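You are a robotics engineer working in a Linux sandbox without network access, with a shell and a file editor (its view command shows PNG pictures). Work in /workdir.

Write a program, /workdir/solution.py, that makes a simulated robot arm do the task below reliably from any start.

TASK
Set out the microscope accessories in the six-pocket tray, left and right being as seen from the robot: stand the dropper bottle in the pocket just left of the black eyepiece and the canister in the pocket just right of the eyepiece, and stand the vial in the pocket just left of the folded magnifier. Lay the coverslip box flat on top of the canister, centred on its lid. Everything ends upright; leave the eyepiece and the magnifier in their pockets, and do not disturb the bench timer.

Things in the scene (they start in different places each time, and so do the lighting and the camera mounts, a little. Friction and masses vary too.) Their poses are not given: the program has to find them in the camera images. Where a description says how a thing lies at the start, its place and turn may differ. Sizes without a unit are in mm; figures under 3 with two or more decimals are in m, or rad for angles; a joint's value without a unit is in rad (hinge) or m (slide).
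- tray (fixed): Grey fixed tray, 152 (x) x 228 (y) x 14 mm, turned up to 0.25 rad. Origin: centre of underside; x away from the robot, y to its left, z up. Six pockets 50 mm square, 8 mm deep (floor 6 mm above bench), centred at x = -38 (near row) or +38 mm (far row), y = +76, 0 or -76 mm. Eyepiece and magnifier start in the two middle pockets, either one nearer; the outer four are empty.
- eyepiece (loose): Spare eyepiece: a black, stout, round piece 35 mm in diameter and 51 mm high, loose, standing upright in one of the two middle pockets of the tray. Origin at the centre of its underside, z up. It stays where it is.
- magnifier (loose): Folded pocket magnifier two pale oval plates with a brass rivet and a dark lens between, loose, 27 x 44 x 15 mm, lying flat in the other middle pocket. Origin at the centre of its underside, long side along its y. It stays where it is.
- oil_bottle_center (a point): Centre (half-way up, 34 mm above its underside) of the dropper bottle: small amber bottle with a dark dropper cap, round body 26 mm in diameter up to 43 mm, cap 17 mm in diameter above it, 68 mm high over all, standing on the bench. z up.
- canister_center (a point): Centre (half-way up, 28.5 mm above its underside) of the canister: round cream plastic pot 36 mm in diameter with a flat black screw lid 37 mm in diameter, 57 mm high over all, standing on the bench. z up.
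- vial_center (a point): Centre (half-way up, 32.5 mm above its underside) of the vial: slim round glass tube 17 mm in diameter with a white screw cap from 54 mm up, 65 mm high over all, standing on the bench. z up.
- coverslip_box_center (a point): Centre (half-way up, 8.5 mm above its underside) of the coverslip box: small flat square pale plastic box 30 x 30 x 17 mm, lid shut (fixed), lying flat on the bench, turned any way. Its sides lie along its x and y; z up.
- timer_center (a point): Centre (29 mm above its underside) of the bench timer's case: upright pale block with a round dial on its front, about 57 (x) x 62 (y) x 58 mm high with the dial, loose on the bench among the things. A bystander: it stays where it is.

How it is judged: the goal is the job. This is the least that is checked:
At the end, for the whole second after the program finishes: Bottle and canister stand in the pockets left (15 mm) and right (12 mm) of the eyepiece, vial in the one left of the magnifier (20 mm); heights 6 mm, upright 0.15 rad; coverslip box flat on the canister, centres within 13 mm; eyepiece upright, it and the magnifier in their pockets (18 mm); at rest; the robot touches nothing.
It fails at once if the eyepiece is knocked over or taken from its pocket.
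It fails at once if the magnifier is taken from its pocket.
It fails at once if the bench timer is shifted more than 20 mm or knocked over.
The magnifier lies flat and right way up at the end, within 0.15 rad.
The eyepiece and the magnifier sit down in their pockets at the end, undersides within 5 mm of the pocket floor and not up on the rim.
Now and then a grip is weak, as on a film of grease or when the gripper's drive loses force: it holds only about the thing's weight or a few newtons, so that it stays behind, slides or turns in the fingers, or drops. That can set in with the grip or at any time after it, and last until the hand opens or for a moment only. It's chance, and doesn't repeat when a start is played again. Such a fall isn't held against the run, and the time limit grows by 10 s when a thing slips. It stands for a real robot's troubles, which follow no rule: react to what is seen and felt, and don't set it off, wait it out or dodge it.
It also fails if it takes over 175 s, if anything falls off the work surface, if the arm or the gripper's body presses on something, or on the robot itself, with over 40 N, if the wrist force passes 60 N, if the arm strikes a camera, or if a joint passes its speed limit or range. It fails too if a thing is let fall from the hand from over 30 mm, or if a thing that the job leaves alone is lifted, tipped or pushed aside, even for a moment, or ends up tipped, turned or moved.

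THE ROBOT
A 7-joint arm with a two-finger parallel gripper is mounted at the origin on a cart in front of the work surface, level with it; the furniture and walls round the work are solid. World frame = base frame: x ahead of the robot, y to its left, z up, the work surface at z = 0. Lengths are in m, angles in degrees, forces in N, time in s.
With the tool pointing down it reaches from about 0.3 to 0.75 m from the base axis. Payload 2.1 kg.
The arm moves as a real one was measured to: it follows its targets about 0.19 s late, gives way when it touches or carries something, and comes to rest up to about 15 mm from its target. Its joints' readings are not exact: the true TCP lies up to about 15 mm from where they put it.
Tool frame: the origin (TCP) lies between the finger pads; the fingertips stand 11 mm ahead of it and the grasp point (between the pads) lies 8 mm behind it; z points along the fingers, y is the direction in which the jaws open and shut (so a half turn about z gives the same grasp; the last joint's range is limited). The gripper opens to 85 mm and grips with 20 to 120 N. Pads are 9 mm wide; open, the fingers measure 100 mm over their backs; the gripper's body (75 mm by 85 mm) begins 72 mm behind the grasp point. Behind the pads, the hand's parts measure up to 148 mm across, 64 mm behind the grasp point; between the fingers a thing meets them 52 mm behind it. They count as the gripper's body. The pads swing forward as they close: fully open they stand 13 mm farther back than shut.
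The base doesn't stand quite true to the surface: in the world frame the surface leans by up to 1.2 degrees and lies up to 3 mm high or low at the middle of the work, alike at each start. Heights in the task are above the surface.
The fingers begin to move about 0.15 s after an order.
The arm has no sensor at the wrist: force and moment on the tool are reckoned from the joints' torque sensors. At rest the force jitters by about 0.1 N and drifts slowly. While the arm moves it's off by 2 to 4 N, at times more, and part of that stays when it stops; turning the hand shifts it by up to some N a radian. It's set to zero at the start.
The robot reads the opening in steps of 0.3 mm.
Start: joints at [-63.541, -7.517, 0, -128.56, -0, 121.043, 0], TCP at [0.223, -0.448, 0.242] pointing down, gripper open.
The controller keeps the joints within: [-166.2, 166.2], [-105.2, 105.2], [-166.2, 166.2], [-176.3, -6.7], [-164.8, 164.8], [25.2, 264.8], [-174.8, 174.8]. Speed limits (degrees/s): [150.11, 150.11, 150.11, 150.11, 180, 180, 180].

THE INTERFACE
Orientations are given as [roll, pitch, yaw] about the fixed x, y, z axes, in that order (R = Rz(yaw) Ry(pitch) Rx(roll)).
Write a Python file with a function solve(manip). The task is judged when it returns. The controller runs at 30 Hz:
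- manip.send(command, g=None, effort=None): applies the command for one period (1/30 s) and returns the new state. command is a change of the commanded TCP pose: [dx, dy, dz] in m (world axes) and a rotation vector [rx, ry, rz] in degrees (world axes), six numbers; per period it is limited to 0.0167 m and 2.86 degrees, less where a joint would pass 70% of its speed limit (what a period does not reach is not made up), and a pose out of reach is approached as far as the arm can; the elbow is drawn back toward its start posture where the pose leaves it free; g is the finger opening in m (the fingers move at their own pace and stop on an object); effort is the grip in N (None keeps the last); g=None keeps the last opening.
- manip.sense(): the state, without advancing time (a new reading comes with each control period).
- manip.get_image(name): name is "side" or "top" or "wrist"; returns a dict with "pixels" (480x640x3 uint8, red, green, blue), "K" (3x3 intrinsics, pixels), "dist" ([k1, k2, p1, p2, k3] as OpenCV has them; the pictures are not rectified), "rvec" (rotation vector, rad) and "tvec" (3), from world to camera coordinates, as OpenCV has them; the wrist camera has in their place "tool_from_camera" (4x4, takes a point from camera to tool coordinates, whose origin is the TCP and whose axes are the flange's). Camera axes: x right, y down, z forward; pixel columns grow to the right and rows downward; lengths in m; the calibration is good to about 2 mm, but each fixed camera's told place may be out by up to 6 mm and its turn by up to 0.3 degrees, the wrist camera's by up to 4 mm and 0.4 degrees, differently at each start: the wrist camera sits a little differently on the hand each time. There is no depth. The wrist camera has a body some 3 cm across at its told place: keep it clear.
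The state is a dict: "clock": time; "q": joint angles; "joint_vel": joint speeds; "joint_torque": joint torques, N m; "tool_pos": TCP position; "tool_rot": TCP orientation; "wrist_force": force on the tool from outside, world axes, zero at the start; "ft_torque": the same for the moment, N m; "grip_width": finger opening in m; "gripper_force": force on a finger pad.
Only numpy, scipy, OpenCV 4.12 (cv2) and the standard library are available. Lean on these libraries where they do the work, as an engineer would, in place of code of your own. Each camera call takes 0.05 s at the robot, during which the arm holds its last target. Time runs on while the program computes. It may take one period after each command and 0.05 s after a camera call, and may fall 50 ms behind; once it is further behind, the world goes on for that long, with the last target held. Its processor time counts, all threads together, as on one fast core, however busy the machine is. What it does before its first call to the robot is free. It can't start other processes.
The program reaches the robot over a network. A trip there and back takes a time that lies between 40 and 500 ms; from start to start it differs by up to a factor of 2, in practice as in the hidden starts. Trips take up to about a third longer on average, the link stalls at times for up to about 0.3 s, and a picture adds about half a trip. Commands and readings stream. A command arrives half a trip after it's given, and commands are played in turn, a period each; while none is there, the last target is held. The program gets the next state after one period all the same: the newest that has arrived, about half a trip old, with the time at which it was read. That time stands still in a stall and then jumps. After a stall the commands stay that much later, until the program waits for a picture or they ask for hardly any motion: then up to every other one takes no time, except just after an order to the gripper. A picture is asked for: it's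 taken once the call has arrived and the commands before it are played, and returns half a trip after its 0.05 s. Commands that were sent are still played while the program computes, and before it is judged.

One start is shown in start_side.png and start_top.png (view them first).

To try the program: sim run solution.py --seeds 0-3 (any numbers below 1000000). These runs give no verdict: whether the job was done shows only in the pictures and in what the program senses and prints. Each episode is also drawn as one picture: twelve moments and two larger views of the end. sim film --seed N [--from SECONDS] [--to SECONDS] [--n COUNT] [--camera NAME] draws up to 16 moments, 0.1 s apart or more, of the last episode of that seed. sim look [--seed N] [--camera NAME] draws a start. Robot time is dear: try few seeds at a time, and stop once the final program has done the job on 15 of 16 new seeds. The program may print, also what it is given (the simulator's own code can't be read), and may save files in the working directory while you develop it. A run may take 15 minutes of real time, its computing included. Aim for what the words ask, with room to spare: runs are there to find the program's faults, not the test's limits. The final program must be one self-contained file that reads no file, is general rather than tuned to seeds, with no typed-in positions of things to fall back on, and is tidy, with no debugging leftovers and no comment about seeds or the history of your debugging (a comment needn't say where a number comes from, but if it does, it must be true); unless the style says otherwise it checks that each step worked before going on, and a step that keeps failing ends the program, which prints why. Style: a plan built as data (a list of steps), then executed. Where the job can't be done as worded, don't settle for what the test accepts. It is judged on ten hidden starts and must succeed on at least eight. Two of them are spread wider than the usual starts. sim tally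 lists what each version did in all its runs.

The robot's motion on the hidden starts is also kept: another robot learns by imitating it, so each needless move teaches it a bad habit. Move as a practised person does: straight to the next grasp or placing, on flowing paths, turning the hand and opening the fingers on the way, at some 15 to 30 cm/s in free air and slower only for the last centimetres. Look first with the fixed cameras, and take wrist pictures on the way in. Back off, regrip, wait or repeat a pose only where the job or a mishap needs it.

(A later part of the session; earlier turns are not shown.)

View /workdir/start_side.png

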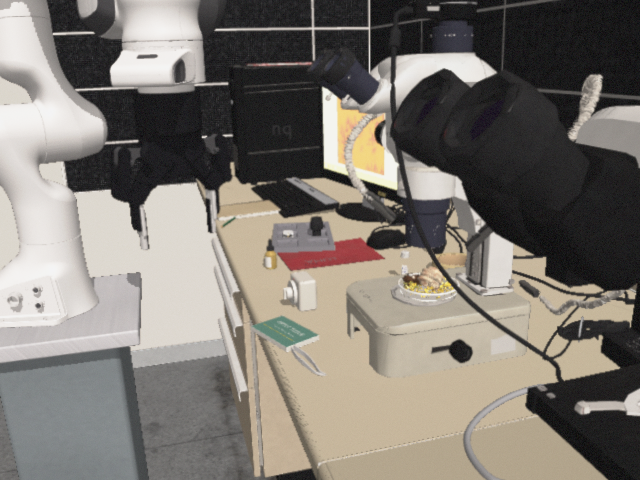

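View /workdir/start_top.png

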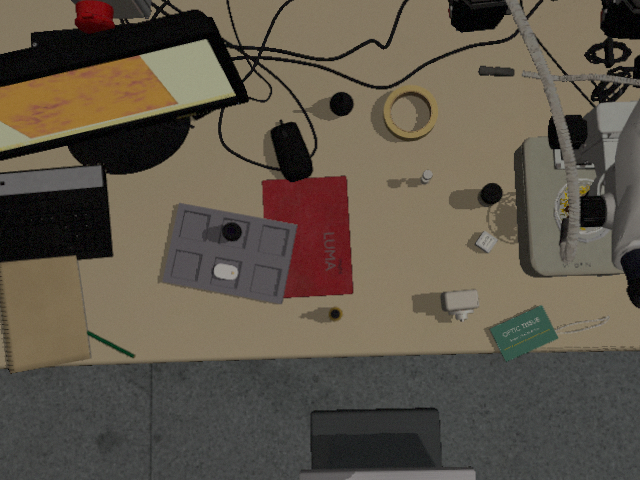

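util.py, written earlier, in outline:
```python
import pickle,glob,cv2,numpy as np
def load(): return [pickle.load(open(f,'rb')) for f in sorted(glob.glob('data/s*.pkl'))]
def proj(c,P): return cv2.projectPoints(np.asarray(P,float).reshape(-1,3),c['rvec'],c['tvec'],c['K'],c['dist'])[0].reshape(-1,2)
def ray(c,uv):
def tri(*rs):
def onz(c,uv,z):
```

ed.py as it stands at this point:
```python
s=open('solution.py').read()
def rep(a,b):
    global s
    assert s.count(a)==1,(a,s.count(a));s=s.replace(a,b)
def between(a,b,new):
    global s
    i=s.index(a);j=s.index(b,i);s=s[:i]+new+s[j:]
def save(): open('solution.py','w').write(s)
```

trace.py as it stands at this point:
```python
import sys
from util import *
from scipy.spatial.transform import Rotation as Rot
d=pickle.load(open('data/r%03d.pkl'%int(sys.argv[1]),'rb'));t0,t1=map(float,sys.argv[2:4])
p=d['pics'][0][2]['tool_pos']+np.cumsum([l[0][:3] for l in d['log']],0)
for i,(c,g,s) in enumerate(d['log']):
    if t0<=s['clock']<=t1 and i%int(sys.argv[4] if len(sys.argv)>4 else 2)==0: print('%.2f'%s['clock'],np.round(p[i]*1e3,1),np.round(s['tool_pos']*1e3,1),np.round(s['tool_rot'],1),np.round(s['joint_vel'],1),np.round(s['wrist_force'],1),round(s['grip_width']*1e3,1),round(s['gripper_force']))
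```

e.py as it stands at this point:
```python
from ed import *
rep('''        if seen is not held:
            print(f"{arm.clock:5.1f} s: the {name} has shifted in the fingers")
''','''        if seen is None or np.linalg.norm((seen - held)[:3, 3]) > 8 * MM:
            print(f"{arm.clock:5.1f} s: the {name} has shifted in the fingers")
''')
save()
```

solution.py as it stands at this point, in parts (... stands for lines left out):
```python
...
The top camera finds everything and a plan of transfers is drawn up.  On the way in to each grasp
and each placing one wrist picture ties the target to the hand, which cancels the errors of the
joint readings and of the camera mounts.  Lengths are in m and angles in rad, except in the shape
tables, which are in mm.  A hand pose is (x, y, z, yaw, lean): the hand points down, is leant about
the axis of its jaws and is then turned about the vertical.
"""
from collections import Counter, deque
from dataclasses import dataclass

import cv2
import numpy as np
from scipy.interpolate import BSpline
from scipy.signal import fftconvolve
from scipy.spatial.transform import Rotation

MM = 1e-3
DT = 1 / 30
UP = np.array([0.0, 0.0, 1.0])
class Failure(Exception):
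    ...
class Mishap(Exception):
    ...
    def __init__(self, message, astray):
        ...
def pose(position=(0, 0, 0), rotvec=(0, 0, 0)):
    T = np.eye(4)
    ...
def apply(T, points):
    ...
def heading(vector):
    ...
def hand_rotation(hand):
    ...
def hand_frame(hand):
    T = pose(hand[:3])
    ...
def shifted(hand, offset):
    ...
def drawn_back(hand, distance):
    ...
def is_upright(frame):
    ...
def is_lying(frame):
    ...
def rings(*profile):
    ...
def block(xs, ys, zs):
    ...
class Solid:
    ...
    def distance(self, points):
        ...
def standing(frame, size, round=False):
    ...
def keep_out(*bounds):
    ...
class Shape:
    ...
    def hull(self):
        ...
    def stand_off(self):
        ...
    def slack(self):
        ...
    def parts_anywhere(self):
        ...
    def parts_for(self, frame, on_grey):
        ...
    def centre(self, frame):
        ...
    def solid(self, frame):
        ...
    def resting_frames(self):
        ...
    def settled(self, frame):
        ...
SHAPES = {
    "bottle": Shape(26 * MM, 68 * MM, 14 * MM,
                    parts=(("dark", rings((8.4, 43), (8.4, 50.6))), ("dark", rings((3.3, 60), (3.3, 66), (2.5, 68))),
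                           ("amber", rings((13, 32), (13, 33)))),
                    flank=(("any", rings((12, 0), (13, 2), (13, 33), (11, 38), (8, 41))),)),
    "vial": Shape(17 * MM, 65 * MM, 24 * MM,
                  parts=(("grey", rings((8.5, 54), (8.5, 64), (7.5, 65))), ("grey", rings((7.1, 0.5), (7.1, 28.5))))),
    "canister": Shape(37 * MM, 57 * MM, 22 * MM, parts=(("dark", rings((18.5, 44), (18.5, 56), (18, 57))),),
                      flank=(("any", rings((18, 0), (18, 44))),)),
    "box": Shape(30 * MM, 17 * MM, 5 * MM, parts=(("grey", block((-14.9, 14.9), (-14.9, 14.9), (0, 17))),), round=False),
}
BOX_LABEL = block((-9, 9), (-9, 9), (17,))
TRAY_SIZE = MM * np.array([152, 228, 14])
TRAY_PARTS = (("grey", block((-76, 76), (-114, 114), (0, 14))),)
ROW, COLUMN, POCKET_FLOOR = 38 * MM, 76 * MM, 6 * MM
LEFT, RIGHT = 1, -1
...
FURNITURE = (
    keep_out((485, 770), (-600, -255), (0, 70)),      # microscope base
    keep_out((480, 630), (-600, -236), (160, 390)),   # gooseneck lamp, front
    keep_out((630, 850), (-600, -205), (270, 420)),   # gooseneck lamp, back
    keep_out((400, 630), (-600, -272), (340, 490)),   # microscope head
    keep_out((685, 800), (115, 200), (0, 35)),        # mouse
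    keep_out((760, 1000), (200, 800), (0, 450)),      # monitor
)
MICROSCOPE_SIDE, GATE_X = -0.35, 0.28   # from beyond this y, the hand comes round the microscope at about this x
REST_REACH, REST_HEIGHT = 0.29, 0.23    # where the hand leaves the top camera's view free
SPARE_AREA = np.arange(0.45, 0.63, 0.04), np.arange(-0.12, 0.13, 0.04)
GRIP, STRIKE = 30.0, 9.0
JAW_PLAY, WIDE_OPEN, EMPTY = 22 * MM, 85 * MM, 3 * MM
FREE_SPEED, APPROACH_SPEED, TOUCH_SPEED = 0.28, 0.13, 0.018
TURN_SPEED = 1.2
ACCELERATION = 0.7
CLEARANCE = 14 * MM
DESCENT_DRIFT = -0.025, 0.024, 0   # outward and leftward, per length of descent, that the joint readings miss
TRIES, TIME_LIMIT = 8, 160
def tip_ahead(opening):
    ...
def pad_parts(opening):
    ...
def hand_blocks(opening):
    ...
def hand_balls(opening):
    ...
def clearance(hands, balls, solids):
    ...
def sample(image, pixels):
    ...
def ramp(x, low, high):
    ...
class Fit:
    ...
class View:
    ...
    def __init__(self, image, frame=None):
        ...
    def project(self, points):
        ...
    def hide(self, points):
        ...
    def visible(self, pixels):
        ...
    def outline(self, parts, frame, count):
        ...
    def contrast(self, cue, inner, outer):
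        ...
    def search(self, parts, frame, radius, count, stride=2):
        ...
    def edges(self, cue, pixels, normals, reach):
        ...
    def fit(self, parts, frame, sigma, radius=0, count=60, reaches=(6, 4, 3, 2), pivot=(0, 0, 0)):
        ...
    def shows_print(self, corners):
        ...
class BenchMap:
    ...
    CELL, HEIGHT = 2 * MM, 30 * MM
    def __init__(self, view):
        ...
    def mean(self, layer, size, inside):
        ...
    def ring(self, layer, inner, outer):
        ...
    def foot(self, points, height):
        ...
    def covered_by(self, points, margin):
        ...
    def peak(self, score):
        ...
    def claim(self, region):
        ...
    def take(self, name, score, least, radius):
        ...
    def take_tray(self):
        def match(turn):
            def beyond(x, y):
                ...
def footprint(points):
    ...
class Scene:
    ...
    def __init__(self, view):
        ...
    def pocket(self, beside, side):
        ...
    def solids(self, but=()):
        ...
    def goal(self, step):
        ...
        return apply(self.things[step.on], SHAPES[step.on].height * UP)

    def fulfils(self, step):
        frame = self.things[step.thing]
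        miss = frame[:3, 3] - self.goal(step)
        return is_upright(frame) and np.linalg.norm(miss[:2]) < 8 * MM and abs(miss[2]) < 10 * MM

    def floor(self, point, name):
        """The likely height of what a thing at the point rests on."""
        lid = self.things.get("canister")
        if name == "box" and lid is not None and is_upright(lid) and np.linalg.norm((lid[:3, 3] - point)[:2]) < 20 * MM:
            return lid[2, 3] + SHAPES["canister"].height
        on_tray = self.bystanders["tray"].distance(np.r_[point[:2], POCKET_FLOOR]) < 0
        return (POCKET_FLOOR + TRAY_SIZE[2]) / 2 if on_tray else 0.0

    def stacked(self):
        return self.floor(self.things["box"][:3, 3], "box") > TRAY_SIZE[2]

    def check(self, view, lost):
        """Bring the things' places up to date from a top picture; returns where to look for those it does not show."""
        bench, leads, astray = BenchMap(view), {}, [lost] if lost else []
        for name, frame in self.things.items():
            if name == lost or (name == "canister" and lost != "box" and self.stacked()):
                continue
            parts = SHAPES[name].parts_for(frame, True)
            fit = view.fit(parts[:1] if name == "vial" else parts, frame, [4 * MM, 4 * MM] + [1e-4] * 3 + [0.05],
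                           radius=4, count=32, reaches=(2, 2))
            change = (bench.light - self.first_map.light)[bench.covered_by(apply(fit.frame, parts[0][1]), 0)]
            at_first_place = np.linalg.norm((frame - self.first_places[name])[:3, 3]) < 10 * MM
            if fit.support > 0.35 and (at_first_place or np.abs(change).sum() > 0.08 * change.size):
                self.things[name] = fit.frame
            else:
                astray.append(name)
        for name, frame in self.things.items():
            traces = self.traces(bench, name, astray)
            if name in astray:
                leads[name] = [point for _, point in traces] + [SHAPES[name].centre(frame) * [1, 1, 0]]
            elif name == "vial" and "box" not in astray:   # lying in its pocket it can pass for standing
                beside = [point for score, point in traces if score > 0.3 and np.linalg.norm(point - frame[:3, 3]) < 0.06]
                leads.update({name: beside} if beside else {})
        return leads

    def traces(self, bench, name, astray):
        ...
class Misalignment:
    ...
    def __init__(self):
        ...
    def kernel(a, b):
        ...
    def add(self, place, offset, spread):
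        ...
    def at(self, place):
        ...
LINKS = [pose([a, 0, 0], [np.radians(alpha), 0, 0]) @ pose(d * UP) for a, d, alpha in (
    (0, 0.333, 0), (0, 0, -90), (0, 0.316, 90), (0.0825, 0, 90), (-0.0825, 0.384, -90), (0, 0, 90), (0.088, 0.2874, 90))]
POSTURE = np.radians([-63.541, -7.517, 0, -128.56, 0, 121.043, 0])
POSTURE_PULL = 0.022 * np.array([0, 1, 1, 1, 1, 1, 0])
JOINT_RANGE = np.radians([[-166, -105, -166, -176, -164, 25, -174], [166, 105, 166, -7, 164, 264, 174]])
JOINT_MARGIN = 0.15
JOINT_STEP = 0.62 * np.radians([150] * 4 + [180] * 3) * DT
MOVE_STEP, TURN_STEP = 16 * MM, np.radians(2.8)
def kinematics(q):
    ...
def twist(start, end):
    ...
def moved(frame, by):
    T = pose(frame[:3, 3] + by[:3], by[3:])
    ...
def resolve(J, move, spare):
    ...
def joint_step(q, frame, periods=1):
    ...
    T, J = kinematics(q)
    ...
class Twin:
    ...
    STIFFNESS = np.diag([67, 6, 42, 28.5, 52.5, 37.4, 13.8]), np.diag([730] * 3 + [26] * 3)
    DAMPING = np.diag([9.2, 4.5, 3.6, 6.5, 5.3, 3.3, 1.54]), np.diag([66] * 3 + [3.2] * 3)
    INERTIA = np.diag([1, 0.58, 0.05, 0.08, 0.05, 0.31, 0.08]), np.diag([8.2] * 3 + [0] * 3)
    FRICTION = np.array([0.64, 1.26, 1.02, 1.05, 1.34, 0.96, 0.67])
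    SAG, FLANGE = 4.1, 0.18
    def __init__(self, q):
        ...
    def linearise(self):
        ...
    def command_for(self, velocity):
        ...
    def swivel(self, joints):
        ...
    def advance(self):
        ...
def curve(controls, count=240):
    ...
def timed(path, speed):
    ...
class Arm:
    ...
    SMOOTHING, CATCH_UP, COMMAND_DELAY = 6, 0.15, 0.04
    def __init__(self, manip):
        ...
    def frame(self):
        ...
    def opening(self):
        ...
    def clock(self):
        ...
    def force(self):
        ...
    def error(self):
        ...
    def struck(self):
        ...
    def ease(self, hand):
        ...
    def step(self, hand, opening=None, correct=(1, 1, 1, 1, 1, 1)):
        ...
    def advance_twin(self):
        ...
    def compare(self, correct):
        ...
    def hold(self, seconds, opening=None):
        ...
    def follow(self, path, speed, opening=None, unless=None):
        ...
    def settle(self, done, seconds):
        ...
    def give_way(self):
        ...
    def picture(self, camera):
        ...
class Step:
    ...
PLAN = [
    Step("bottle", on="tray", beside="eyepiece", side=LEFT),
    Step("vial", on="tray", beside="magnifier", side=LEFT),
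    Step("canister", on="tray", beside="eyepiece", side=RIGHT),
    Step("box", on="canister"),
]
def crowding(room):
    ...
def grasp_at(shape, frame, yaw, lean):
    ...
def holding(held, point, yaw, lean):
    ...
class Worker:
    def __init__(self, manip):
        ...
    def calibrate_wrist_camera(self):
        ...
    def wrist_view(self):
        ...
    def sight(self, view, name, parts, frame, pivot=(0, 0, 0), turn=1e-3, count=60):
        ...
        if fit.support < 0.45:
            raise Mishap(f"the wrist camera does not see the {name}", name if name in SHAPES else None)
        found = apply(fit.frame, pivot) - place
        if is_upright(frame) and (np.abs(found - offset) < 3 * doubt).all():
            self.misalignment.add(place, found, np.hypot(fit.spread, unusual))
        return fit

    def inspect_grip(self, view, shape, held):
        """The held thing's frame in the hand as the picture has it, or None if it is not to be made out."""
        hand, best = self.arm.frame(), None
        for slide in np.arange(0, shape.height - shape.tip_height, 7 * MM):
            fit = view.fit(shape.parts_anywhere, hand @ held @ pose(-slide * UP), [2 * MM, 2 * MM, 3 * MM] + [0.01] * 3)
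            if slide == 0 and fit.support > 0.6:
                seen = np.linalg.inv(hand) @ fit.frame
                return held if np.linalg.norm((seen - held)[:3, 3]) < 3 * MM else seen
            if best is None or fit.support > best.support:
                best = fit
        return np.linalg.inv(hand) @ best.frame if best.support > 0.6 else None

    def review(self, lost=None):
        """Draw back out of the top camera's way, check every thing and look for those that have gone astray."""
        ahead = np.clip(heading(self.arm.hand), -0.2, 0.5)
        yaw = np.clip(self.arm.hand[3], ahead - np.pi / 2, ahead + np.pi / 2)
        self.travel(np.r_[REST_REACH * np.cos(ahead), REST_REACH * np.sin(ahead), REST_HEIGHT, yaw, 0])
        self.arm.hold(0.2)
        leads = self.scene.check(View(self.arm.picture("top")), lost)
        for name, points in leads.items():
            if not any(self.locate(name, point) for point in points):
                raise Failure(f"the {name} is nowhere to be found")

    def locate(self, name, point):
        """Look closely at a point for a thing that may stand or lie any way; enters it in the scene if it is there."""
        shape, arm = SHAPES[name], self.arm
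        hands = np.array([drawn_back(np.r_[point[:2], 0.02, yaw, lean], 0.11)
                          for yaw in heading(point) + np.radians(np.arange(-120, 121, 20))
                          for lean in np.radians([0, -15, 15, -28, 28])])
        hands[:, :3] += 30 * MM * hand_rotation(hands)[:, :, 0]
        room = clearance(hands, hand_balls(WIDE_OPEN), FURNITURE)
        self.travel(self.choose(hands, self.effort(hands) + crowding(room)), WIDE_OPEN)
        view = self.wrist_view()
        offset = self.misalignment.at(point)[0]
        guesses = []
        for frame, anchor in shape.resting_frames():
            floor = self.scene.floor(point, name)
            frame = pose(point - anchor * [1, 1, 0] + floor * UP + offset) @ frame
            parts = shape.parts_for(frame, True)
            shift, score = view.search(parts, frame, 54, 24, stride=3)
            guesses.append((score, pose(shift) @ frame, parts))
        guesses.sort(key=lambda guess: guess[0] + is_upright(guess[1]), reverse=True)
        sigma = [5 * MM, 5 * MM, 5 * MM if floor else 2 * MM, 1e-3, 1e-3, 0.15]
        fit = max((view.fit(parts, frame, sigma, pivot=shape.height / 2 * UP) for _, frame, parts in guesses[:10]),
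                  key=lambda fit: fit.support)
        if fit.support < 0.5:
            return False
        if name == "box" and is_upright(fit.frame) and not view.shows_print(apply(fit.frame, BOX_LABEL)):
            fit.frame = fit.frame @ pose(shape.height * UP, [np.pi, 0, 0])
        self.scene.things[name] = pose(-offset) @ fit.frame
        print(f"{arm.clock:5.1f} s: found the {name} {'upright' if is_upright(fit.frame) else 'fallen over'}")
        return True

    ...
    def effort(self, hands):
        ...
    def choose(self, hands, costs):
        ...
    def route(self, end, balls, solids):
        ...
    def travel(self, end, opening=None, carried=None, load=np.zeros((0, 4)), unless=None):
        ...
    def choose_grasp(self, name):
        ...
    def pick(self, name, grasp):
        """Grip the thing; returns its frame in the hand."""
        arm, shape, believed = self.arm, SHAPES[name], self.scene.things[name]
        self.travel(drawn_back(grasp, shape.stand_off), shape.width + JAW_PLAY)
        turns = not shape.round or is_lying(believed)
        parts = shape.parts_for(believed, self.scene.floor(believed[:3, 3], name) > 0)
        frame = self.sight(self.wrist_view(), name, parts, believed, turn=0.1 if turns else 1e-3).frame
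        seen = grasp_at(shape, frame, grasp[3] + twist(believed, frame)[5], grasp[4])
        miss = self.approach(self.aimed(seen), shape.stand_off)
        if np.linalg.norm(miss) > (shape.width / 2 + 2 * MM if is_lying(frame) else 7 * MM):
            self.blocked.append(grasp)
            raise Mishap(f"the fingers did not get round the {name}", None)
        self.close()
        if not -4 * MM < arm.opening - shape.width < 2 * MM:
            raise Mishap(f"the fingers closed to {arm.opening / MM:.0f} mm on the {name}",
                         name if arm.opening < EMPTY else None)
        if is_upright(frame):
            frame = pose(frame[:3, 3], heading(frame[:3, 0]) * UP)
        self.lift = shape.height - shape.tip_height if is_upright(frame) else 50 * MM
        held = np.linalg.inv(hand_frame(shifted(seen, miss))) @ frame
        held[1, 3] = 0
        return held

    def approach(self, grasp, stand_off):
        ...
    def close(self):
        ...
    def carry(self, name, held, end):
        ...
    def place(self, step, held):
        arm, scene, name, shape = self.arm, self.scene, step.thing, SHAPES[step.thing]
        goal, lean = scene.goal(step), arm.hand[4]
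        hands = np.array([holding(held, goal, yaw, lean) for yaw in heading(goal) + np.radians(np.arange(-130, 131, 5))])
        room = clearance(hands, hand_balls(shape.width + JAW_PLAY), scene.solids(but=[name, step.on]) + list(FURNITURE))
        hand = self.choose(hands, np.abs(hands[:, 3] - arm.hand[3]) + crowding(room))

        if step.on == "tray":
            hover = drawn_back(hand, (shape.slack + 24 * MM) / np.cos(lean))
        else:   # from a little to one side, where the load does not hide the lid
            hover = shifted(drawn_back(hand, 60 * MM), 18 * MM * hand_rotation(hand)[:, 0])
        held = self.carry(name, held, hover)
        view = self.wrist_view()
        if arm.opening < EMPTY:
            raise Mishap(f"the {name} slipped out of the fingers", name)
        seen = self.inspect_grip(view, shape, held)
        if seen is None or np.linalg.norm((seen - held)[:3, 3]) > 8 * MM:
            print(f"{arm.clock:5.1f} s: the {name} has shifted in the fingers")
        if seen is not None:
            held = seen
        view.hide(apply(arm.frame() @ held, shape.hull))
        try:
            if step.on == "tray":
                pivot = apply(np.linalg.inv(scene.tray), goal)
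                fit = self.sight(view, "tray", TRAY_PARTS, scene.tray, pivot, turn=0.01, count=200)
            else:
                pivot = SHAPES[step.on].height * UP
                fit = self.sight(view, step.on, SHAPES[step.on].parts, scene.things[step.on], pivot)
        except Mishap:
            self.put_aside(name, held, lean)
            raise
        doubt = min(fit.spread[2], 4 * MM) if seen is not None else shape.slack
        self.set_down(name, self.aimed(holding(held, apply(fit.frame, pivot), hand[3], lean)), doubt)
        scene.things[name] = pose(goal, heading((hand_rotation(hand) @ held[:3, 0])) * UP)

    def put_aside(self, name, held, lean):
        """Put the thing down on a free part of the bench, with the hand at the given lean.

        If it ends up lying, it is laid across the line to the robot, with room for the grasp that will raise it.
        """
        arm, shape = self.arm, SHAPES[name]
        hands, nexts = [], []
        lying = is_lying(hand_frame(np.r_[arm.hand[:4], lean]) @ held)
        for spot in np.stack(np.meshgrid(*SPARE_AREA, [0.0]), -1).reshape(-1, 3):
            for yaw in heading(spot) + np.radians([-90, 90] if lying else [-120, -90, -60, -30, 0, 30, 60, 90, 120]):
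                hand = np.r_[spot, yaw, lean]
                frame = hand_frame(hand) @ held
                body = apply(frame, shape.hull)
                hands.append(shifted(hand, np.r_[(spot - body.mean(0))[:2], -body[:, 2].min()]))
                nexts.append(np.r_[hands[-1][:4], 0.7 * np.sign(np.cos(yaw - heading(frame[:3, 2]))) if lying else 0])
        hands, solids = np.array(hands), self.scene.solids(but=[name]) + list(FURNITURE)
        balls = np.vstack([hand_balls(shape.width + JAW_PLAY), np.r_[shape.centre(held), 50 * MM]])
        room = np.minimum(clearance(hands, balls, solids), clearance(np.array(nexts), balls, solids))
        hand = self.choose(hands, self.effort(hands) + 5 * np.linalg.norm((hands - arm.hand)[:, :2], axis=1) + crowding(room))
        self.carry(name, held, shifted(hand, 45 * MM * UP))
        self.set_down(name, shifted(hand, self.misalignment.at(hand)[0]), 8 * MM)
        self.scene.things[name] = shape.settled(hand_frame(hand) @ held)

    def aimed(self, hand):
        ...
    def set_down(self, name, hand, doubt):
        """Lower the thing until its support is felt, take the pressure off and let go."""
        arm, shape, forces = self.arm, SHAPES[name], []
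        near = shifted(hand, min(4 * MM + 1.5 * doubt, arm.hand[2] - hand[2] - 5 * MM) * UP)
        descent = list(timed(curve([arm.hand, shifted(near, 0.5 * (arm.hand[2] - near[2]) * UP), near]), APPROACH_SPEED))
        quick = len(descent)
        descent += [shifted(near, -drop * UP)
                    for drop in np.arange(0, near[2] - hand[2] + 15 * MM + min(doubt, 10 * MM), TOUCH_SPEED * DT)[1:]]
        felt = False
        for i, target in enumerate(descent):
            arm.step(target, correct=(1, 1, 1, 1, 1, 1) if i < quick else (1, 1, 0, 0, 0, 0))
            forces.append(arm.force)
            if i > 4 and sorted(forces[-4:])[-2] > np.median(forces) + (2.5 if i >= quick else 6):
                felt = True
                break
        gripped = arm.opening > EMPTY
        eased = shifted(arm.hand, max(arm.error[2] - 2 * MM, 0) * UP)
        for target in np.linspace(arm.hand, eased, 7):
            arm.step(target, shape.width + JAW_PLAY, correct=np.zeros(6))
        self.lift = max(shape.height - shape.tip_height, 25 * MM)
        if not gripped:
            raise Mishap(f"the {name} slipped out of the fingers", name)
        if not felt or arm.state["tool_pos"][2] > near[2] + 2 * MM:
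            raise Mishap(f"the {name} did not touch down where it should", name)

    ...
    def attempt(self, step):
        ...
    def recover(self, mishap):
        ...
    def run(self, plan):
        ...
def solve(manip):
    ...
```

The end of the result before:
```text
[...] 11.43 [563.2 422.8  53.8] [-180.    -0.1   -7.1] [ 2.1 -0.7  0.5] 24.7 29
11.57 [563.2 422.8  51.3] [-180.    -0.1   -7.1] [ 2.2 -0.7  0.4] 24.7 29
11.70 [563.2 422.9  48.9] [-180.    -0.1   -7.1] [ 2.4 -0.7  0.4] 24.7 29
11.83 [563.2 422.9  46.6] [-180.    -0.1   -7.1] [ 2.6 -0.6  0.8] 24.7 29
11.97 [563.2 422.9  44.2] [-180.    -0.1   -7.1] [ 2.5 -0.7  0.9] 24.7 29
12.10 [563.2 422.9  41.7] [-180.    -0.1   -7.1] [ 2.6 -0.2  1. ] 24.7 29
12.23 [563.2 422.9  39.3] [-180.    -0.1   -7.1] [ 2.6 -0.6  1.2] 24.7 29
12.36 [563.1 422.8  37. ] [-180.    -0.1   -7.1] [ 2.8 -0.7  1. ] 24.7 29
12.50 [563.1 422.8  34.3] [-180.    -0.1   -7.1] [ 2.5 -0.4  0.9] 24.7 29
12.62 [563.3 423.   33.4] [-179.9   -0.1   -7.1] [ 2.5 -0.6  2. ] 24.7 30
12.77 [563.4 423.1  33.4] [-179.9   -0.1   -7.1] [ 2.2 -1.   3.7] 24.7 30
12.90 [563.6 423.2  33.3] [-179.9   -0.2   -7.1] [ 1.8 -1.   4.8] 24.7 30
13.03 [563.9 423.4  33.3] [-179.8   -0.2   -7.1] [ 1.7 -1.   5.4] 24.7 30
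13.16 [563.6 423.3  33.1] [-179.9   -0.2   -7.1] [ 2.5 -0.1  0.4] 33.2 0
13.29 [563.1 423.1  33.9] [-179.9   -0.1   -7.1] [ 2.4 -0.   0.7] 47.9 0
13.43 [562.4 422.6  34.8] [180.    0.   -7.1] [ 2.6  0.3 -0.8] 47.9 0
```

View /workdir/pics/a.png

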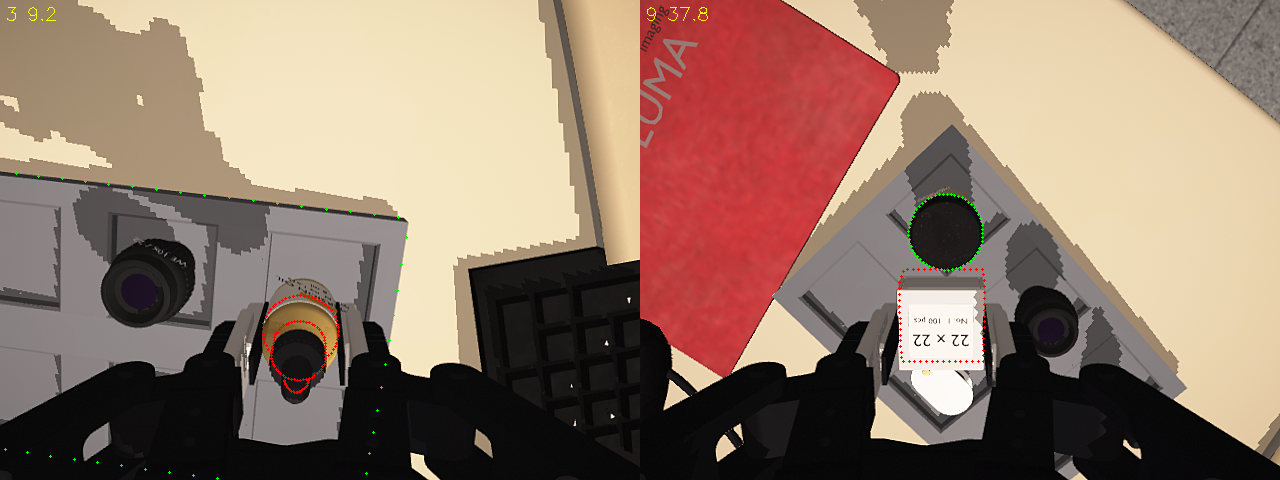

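```bash
cd /workdir && python3 trace.py 11 33.5 41.5 3 | sed -E 's/\[[^]]*\] \[([^]]*)\] \[([^]]*)\] \[[^]]*\]/[\1] [\2]/'; cat > hz.py <<'E'
import sys
from util import *
import solution as S
np.set_printoptions(suppress=True,precision=1)
for seed in map(int,sys.argv[1:]):
  d=pickle.load(open('data/r%03d.pkl'%seed,'rb'))
  for i,(n,k,s,im) in enumerate(d['pics']):
    if n=='wrist' and i>1:
        fs=[f for f in d['fits'] if f[0]==i];f=fs[-1]
        print(seed,i,'held' if s['gripper_force']>3 else 'pick',np.round(s['tool_pos'][:2]*1e3),'prior z %.1f fit z %.1f'%(f[4][2,3]*1e3,f[5][2,3]*1e3))
E
python3 hz.py 11 12 13
```

```text
33.57 [537.8   8.8  75.9] [179.9  -0.1  33.9] [2.7 0.4 0.3] 52.0 0
33.67 [537.4   2.4  68. ] [180.    0.   33.9] [2.9 0.4 0.3] 52.0 0
33.76 [537.    1.4  64.1] [-180.     0.2   34. ] [2.  1.3 0.2] 52.0 0
34.13 [536.9   1.   63.5] [-180.     0.2   34. ] [2.  0.8 1.2] 52.0 0
34.23 [536.9   0.9  63.5] [-180.     0.2   33.9] [2.2 1.  1.4] 52.0 0
34.33 [537.1   0.8  63.5] [-180.     0.2   33.9] [1.7 1.2 1.4] 52.0 0
34.43 [538.1   0.1  61.3] [179.9  -0.   33.9] [1.5 0.9 2.4] 52.0 0
34.53 [538.    0.7  53.4] [179.8  -0.1  33.5] [2.2 1.2 2.1] 52.0 0
34.63 [537.4   1.9  41.1] [179.8  -0.1  33.4] [2.2 1.5 0.2] 52.0 0
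34.73 [536.4   2.3  28.9] [180.    0.   33.3] [2.3 2.2 0.1] 52.0 0
34.83 [535.3   1.6  17.2] [-180.     0.2   33.3] [2.6 2.1 0.7] 52.0 0
34.93 [534.8   1.1  12.5] [-179.9    0.3   33.2] [2.3 1.9 0.9] 52.0 0
35.03 [535.1   0.8  12.3] [-179.9    0.2   33.2] [2.4 2.3 1.5] 52.0 0
35.13 [535.8   0.8  12.7] [-179.9    0.2   33.2] [2.4 2.5 1.3] 51.4 0
35.23 [536.    0.9  12.8] [-179.9    0.1   33.2] [2.3 2.5 1.3] 37.3 0
35.33 [536.8   0.8  13.5] [-180.     0.    33.1] [2.6 2.5 1.3] 28.8 30
35.43 [537.    0.8  13.6] [-180.     0.    33.1] [2.4 2.5 0.7] 28.8 30
35.53 [537.    0.9  13.6] [-180.     0.    33.1] [2.3 2.5 0.7] 28.8 30
35.63 [536.9   1.   13.6] [-180.     0.    33.1] [2.2 2.7 0.6] 28.8 30
35.73 [536.6   1.   15.1] [-179.9    0.1   33.2] [ 2.6  2.2 -0.4] 28.8 30
35.83 [535.9   1.2  22.4] [-179.9    0.2   33.3] [ 2.3  2.2 -0.9] 28.8 30
35.93 [535.9   1.3  37.3] [-179.9    0.2   33.2] [ 2.1  1.2 -1.5] 28.8 30
36.03 [536.3   1.4  59.4] [-180.     0.2   33.2] [ 2.   0.2 -0.6] 28.8 30
36.12 [536.8   1.7  83.7] [180.    0.1  33.2] [ 2.7 -0.3 -1.3] 28.8 30
36.23 [537.9   4.5 110.7] [179.9  -0.1  33.1] [ 2.6 -0.1  0.5] 28.8 30
36.33 [538.9  14.  132.6] [179.9  -0.3  33.1] [1.3 0.8 1.1] 28.8 30
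36.43 [539.1  29.9 142.5] [179.9  -0.3  33.1] [1.9 0.  0.9] 28.8 30
36.53 [538.5  52.8 144.5] [180.   -0.2  33.2] [1.9 0.3 0.2] 28.8 30
36.63 [538.2  80.6 143.5] [-180.    -0.1   33.3] [2.9 1.3 0.6] 28.8 30
36.73 [538.2 109.2 142.7] [-179.9    0.1   33.4] [ 3.   0.3 -0.2] 28.8 30
36.83 [538.7 136.7 142.4] [-179.9    0.1   33.5] [ 2.5 -0.7 -0.7] 28.8 30
36.93 [539.3 163.9 142.6] [-179.9    0.2   33.6] [ 1.   0.3 -1.1] 28.8 30
37.03 [540.  191.1 143. ] [-179.9    0.1   33.6] [ 1.9  1.5 -0.7] 28.8 30
37.13 [540.5 218.4 143.4] [-179.9    0.1   33.6] [ 1.7  0.8 -0.2] 28.8 30
37.23 [540.8 241.9 143.5] [-179.9    0.1   33.6] [ 2.4  2.  -0.3] 28.8 30
37.33 [540.9 263.6 143.4] [-179.9    0.1   33.7] [2.1 2.8 0.5] 28.8 30
37.43 [541.1 275.7 143.2] [-179.9    0.2   33.6] [2.8 3.  0. ] 28.8 30
37.53 [541.4 281.  143.2] [-179.9    0.1   33.5] [ 2.3  2.  -0.1] 28.8 30
37.88 [541.6 281.8 143.3] [-179.9    0.1   33.5] [2.4 1.7 0.4] 28.8 30
37.99 [541.5 281.9 143.3] [-179.9    0.1   33.5] [2.3 1.4 0.2] 28.8 30
38.09 [541.5 281.9 143.2] [-179.9    0.1   33.5] [2.3 1.6 0.2] 28.8 30
38.19 [541.1 281.7 142.3] [-179.9   -0.    33.5] [2.8 2.5 0.9] 28.8 30
38.29 [537.5 279.5 137.4] [-180.    -0.1   33.5] [3.1 2.7 0.6] 28.8 30
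38.39 [531.9 276.1 127.9] [180.   -0.1  33.5] [1.8 2.  1.3] 28.8 30
38.49 [527.3 273.6 117. ] [-180.    -0.    33.5] [1.1 1.7 0.3] 28.8 30
38.59 [525.6 272.9 109.2] [-180.     0.1   33.5] [ 1.7  0.8 -0.1] 28.8 30
38.69 [525.6 273.  106.2] [-180.     0.1   33.5] [2.2 1.1 0.5] 28.8 30
38.79 [526.  273.1 105. ] [-180.     0.    33.5] [2.2 1.2 1. ] 28.8 30
38.89 [526.3 273.2 103.2] [180.    0.   33.5] [2.  1.1 1.6] 28.8 30
38.98 [526.5 273.2 101.3] [180.    0.   33.5] [1.8 1.4 1.3] 28.8 30
39.09 [526.6 273.3  99.3] [180.    0.   33.5] [2.  1.2 1.2] 28.8 30
39.19 [526.6 273.3  97.6] [179.9   0.   33.5] [2.  1.6 1.4] 28.8 30
39.29 [526.6 273.3  96.1] [179.9   0.   33.5] [1.9 1.7 1.5] 28.8 30
39.39 [526.6 273.2  94.4] [179.9   0.   33.5] [1.6 1.8 1.4] 28.8 30
39.43 [526.5 273.2  93.7] [179.9   0.   33.5] [1.4 1.8 1.2] 28.8 30
39.59 [526.5 273.2  90.9] [179.9   0.   33.5] [1.8 1.4 1.3] 28.8 30
39.68 [526.5 273.2  89.3] [179.9   0.   33.5] [1.7 1.5 1. ] 28.8 30
39.78 [526.4 273.3  88.1] [179.9   0.   33.5] [1.6 1.6 1. ] 28.8 30
39.89 [526.5 273.4  86.8] [179.9   0.   33.5] [1.6 1.6 1.1] 28.8 30
39.99 [526.5 273.4  85.3] [180.   -0.   33.5] [1.6 1.8 1.2] 28.8 30
40.09 [526.5 273.4  83.6] [180.   -0.   33.5] [1.9 1.6 0.8] 28.8 30
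40.19 [526.5 273.3  81.7] [180.   -0.   33.5] [1.5 1.8 0.5] 28.8 30
40.29 [526.5 273.2  79.8] [180.   -0.   33.6] [1.9 2.1 0.5] 28.8 30
40.39 [526.8 273.3  78.8] [180.   -0.1  33.6] [1.6 2.1 1.3] 28.8 30
40.49 [527.  273.5  78.7] [180.   -0.1  33.6] [0.6 1.7 4. ] 28.8 30
40.59 [527.2 273.6  78.7] [180.   -0.2  33.6] [0.6 1.6 4.4] 28.8 30
40.69 [527.2 273.6  78.7] [180.   -0.2  33.6] [0.2 1.5 5.7] 28.8 30
40.79 [527.2 273.6  78.7] [180.   -0.2  33.6] [0.1 1.1 6.1] 28.8 30
40.89 [526.8 273.4  78.4] [180.   -0.1  33.6] [1.7 1.9 0.7] 40.9 0
40.99 [526.3 273.3  78.8] [-180.    -0.    33.6] [2.  2.1 1.1] 51.7 0
41.09 [525.9 273.   78.8] [-180.     0.1   33.6] [2.1 1.8 0.6] 52.0 0
41.19 [525.4 272.8  81.5] [-180.     0.2   33.6] [ 2.6  1.5 -1. ] 52.0 0
41.29 [525.7 273.   92.1] [-180.     0.3   33.5] [ 2.4  0.8 -0.7] 52.0 0
41.39 [526.6 273.4 111.1] [-180.     0.3   33.5] [ 2.6  1.3 -0.6] 52.0 0
41.48 [527.5 273.9 134.9] [-180.     0.1   33.5] [ 2.   1.2 -0.9] 52.0 0
11 2 pick [646. -52.] prior z -0.0 fit z -1.5
11 3 held [555. 418.] prior z -1.2 fit z 0.9
11 4 pick [527. -82.] prior z -1.4 fit z -2.4
11 5 held [638. 403.] prior z -0.1 fit z 3.4
11 6 pick [ 496. -162.] prior z -3.0 fit z -1.9
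11 7 held [527. 270.] prior z 1.9 fit z 3.4
11 8 pick [537.   1.] prior z -0.4 fit z -1.4
11 9 held [542. 282.] prior z 8.4 fit z 8.5
12 2 pick [639. -99.] prior z 0.0 fit z -1.3
12 3 held [569. 380.] prior z -0.9 fit z -2.2
12 4 pick [510.   6.] prior z -1.3 fit z -1.7
12 5 held [499. 394.] prior z -1.9 fit z -1.9
12 6 pick [686.   8.] prior z -1.4 fit z 1.1
12 7 held [548. 230.] prior z -0.8 fit z -0.8
12 8 pick [ 481. -205.] prior z -1.7 fit z -4.5
12 9 held [549. 228.] prior z 5.2 fit z 8.7
13 2 pick [507.  25.] prior z 0.0 fit z -0.3
13 3 held [613. 324.] prior z -0.3 fit z 2.2
13 4 pick [ 473. -145.] prior z -1.1 fit z -2.5
13 5 held [541. 331.] prior z 1.9 fit z 4.1
13 6 pick [ 625. -133.] prior z -2.2 fit z -0.3
13 7 held [597. 171.] prior z 1.6 fit z 0.7
13 8 pick [555.  -1.] prior z -0.0 fit z -0.8
13 9 held [598. 173.] prior z 7.4 fit z 9.1
13 11 pick [626. 182.] prior z 30.0 fit z 38.3
13 12 pick [633. 184.] prior z 26.5 fit z 25.8
13 13 pick [609. 139.] prior z 44.8 fit z 52.3
13 15 pick [631. 176.] prior z 30.0 fit z 30.2
```

```bash
cd /workdir && cat > e.py <<'E'
from ed import *
between('    def inspect_grip(self','    def review(self','''    def inspect_grip(self, view, shape, held):
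        """The held thing's frame in the hand: `held` unless it has clearly shifted, None if it is not to be made out."""
        hand, fits = self.arm.frame(), []
        for slide in np.arange(0, shape.height - shape.tip_height, 7 * MM):
            fits.append(view.fit(shape.parts_anywhere, hand @ held @ pose(-slide * UP), [3 * MM] * 3 + [0.01] * 3,
                                 radius=14))
            if slide == 0 and fits[0].support > 0.6:
                if np.linalg.norm((fits[0].frame - hand @ held)[:3, 3]) < 8 * MM:
                    return held
        best = max(fits, key=lambda fit: fit.support)
        return np.linalg.inv(hand) @ best.frame if best.support > 0.6 else None

''')
rep('''        if seen is None or np.linalg.norm((seen - held)[:3, 3]) > 8 * MM:
''','''        if seen is not held:
''')
between('    def floor(self','    def check(self','''    def on_tray(self, point):
        return self.bystanders["tray"].distance(np.r_[point[:2], POCKET_FLOOR]) < 0

    def floors(self, point, name):
        """The likely heights of what the thing would rest on at the point."""
        floors = [(POCKET_FLOOR + TRAY_SIZE[2]) / 2 if self.on_tray(point) else 0.0]
        lid = apply(self.things["canister"], SHAPES["canister"].height * UP)
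        if name == "box" and np.linalg.norm((lid - point)[:2]) < 25 * MM:
            floors.append(lid[2])
        return floors

    def stacked(self):
        """Whether the box lies on the canister, which it then hides from above."""
        return self.things["box"][2, 3] > 0.8 * SHAPES["canister"].height

''')
rep('''            if name in astray:
                leads[name] = [point for _, point in traces] + [SHAPES[name].centre(frame) * [1, 1, 0]]
''','''            if name in astray:
                leads[name] = [point for _, point in traces] + [SHAPES[name].centre(frame) * [1, 1, 0]]
                if name == "box" and "canister" in astray:
                    leads[name].insert(0, self.things["canister"][:3, 3] * [1, 1, 0])
''')
rep('''        for name, points in leads.items():
            if not any(self.locate(name, point) for point in points):
''','''        for name in sorted(leads, key=lambda name: name != "box"):
            if name == "canister" and self.scene.stacked():
                continue
            if not any(self.locate(name, point) for point in leads[name]):
''')
rep('''        for frame, anchor in shape.resting_frames():
            floor = self.scene.floor(point, name)
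''','''        for (frame, anchor), floor in product(shape.resting_frames(), self.scene.floors(point, name)):
''')
rep("5 * MM if floor else 2 * MM","5 * MM if self.scene.on_tray(point) else 2 * MM")
rep("self.scene.floor(believed[:3, 3], name) > 0","self.scene.on_tray(believed[:3, 3])")
rep("from dataclasses import dataclass\n","from dataclasses import dataclass\nfrom itertools import product\n")
rep('''        self.set_down(name, self.aimed(holding(held, apply(fit.frame, pivot), hand[3], lean)), doubt)
        scene.things[name] = pose(goal, heading((hand_rotation(hand) @ held[:3, 0])) * UP)
''','''        scene.things[name] = pose(goal, heading(hand_rotation(hand) @ held[:3, 0]) * UP)
        self.set_down(name, self.aimed(holding(held, apply(fit.frame, pivot), hand[3], lean)), doubt)
''')
rep('''        self.set_down(name, shifted(hand, self.misalignment.at(hand)[0]), 8 * MM)
        self.scene.things[name] = shape.settled(hand_frame(hand) @ held)
''','''        self.scene.things[name] = shape.settled(hand_frame(hand) @ held)
        self.set_down(name, shifted(hand, self.misalignment.at(hand)[0]), 8 * MM)
''')
rep('''        descent += [shifted(near, -drop * UP)
                    for drop in np.arange(0, near[2] - hand[2] + 15 * MM + min(doubt, 10 * MM), TOUCH_SPEED * DT)[1:]]
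''','''        descent += [shifted(near, -drop * UP) for drop in np.arange(0, near[2] - hand[2] + 35 * MM, TOUCH_SPEED * DT)[1:]]
''')
rep("> near[2] + 2 * MM:","> near[2] + 5 * MM:")
save()
E
python3 e.py; grep -n "floor(" solution.py; python3 - <<'E'
# offline: replay in-hand inspections and the stacked-box search on the recorded pictures
from util import *
import solution as S,time,types
np.set_printoptions(suppress=True,precision=1)
for seed in (8,9,10,11,12,13):
  d=pickle.load(open('data/r%03d.pkl'%seed,'rb'));names=iter(['bottle','vial','canister','box'])
  for i,(n,k,s,im) in enumerate(d['pics']):
    if n=='wrist' and s['gripper_force']>3:
        fs=[f for f in d['fits'] if f[0]==i];f=fs[0];name=next(names)
        H=S.pose(s['tool_pos'],S.Rotation.from_euler('xyz',s['tool_rot'],degrees=True).as_rotvec())
        v=S.View(im,f[1])
        for p in S.hand_blocks(s['grip_width']): v.hide(S.apply(H,p))
        held=np.linalg.inv(H)@f[4];w=types.SimpleNamespace(arm=types.SimpleNamespace(frame=lambda:H))
        t=time.time();r=S.Worker.inspect_grip(w,v,S.SHAPES[name],held);t=time.time()-t
        f0=v.fit(S.SHAPES[name].parts_anywhere,f[4],[3e-3]*3+[.01]*3,radius=14)
        print(seed,name,'same' if r is held else None if r is None else (r-held)[:3,3]*1e3,(np.linalg.inv(H)@f0.frame-held)[:3,3]*1e3,round(f0.support,2),round(t,3))
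E
```

```text
8 bottle same [ 0.5 -0.1 -2.8] 0.78 0.015
8 vial same [ 1.1  0.1 -2.3] 0.96 0.011
8 canister same [ 1.5 -0.1 -0.5] 1.0 0.006
8 box same [1.4 0.3 0.9] 0.92 0.005
9 bottle same [ 1.  -0.  -5.8] 0.8 0.015
9 vial [ 1.9 -0.4 27.9] [-4.4 -1.5  0.9] 0.41 0.061
9 canister same [ 0.5 -0.  -3.2] 0.97 0.006
9 box same [2.4 0.2 2.4] 0.89 0.006
10 bottle same [ 0.4 -0.  -2.1] 0.79 0.015
10 vial [ 1.9  0.5 26.7] [-4.9 -0.1  1.8] 0.56 0.062
10 canister same [-0.  -0.1  1.1] 1.0 0.006
10 box same [0.6 0.1 0.8] 0.92 0.006
11 bottle same [ 0.5  0.1 -6.7] 0.87 0.014
11 vial same [ 0.8  0.2 -2.8] 0.95 0.011
11 canister same [ 0.1 -0.  -3.9] 1.0 0.006
11 box same [ 1.3  0.1 -2.3] 0.83 0.006
12 bottle same [ 0.6 -0.  -4.6] 0.77 0.026
12 vial same [ 1.9  0.4 -3.4] 0.73 0.026
12 canister same [ 0.5  0.  -2. ] 1.0 0.005
12 box same [ 1.5  0.6 -0.9] 0.87 0.005
13 bottle same [ 1.4 -0.  -5.5] 0.66 0.015
13 vial same [ 0.9  0.1 -5.4] 0.94 0.011
13 canister same [ 1.8 -0.1 -4.1] 1.0 0.007
13 box same [ 1.4  0.5 -1.7] 0.84 0.006
```

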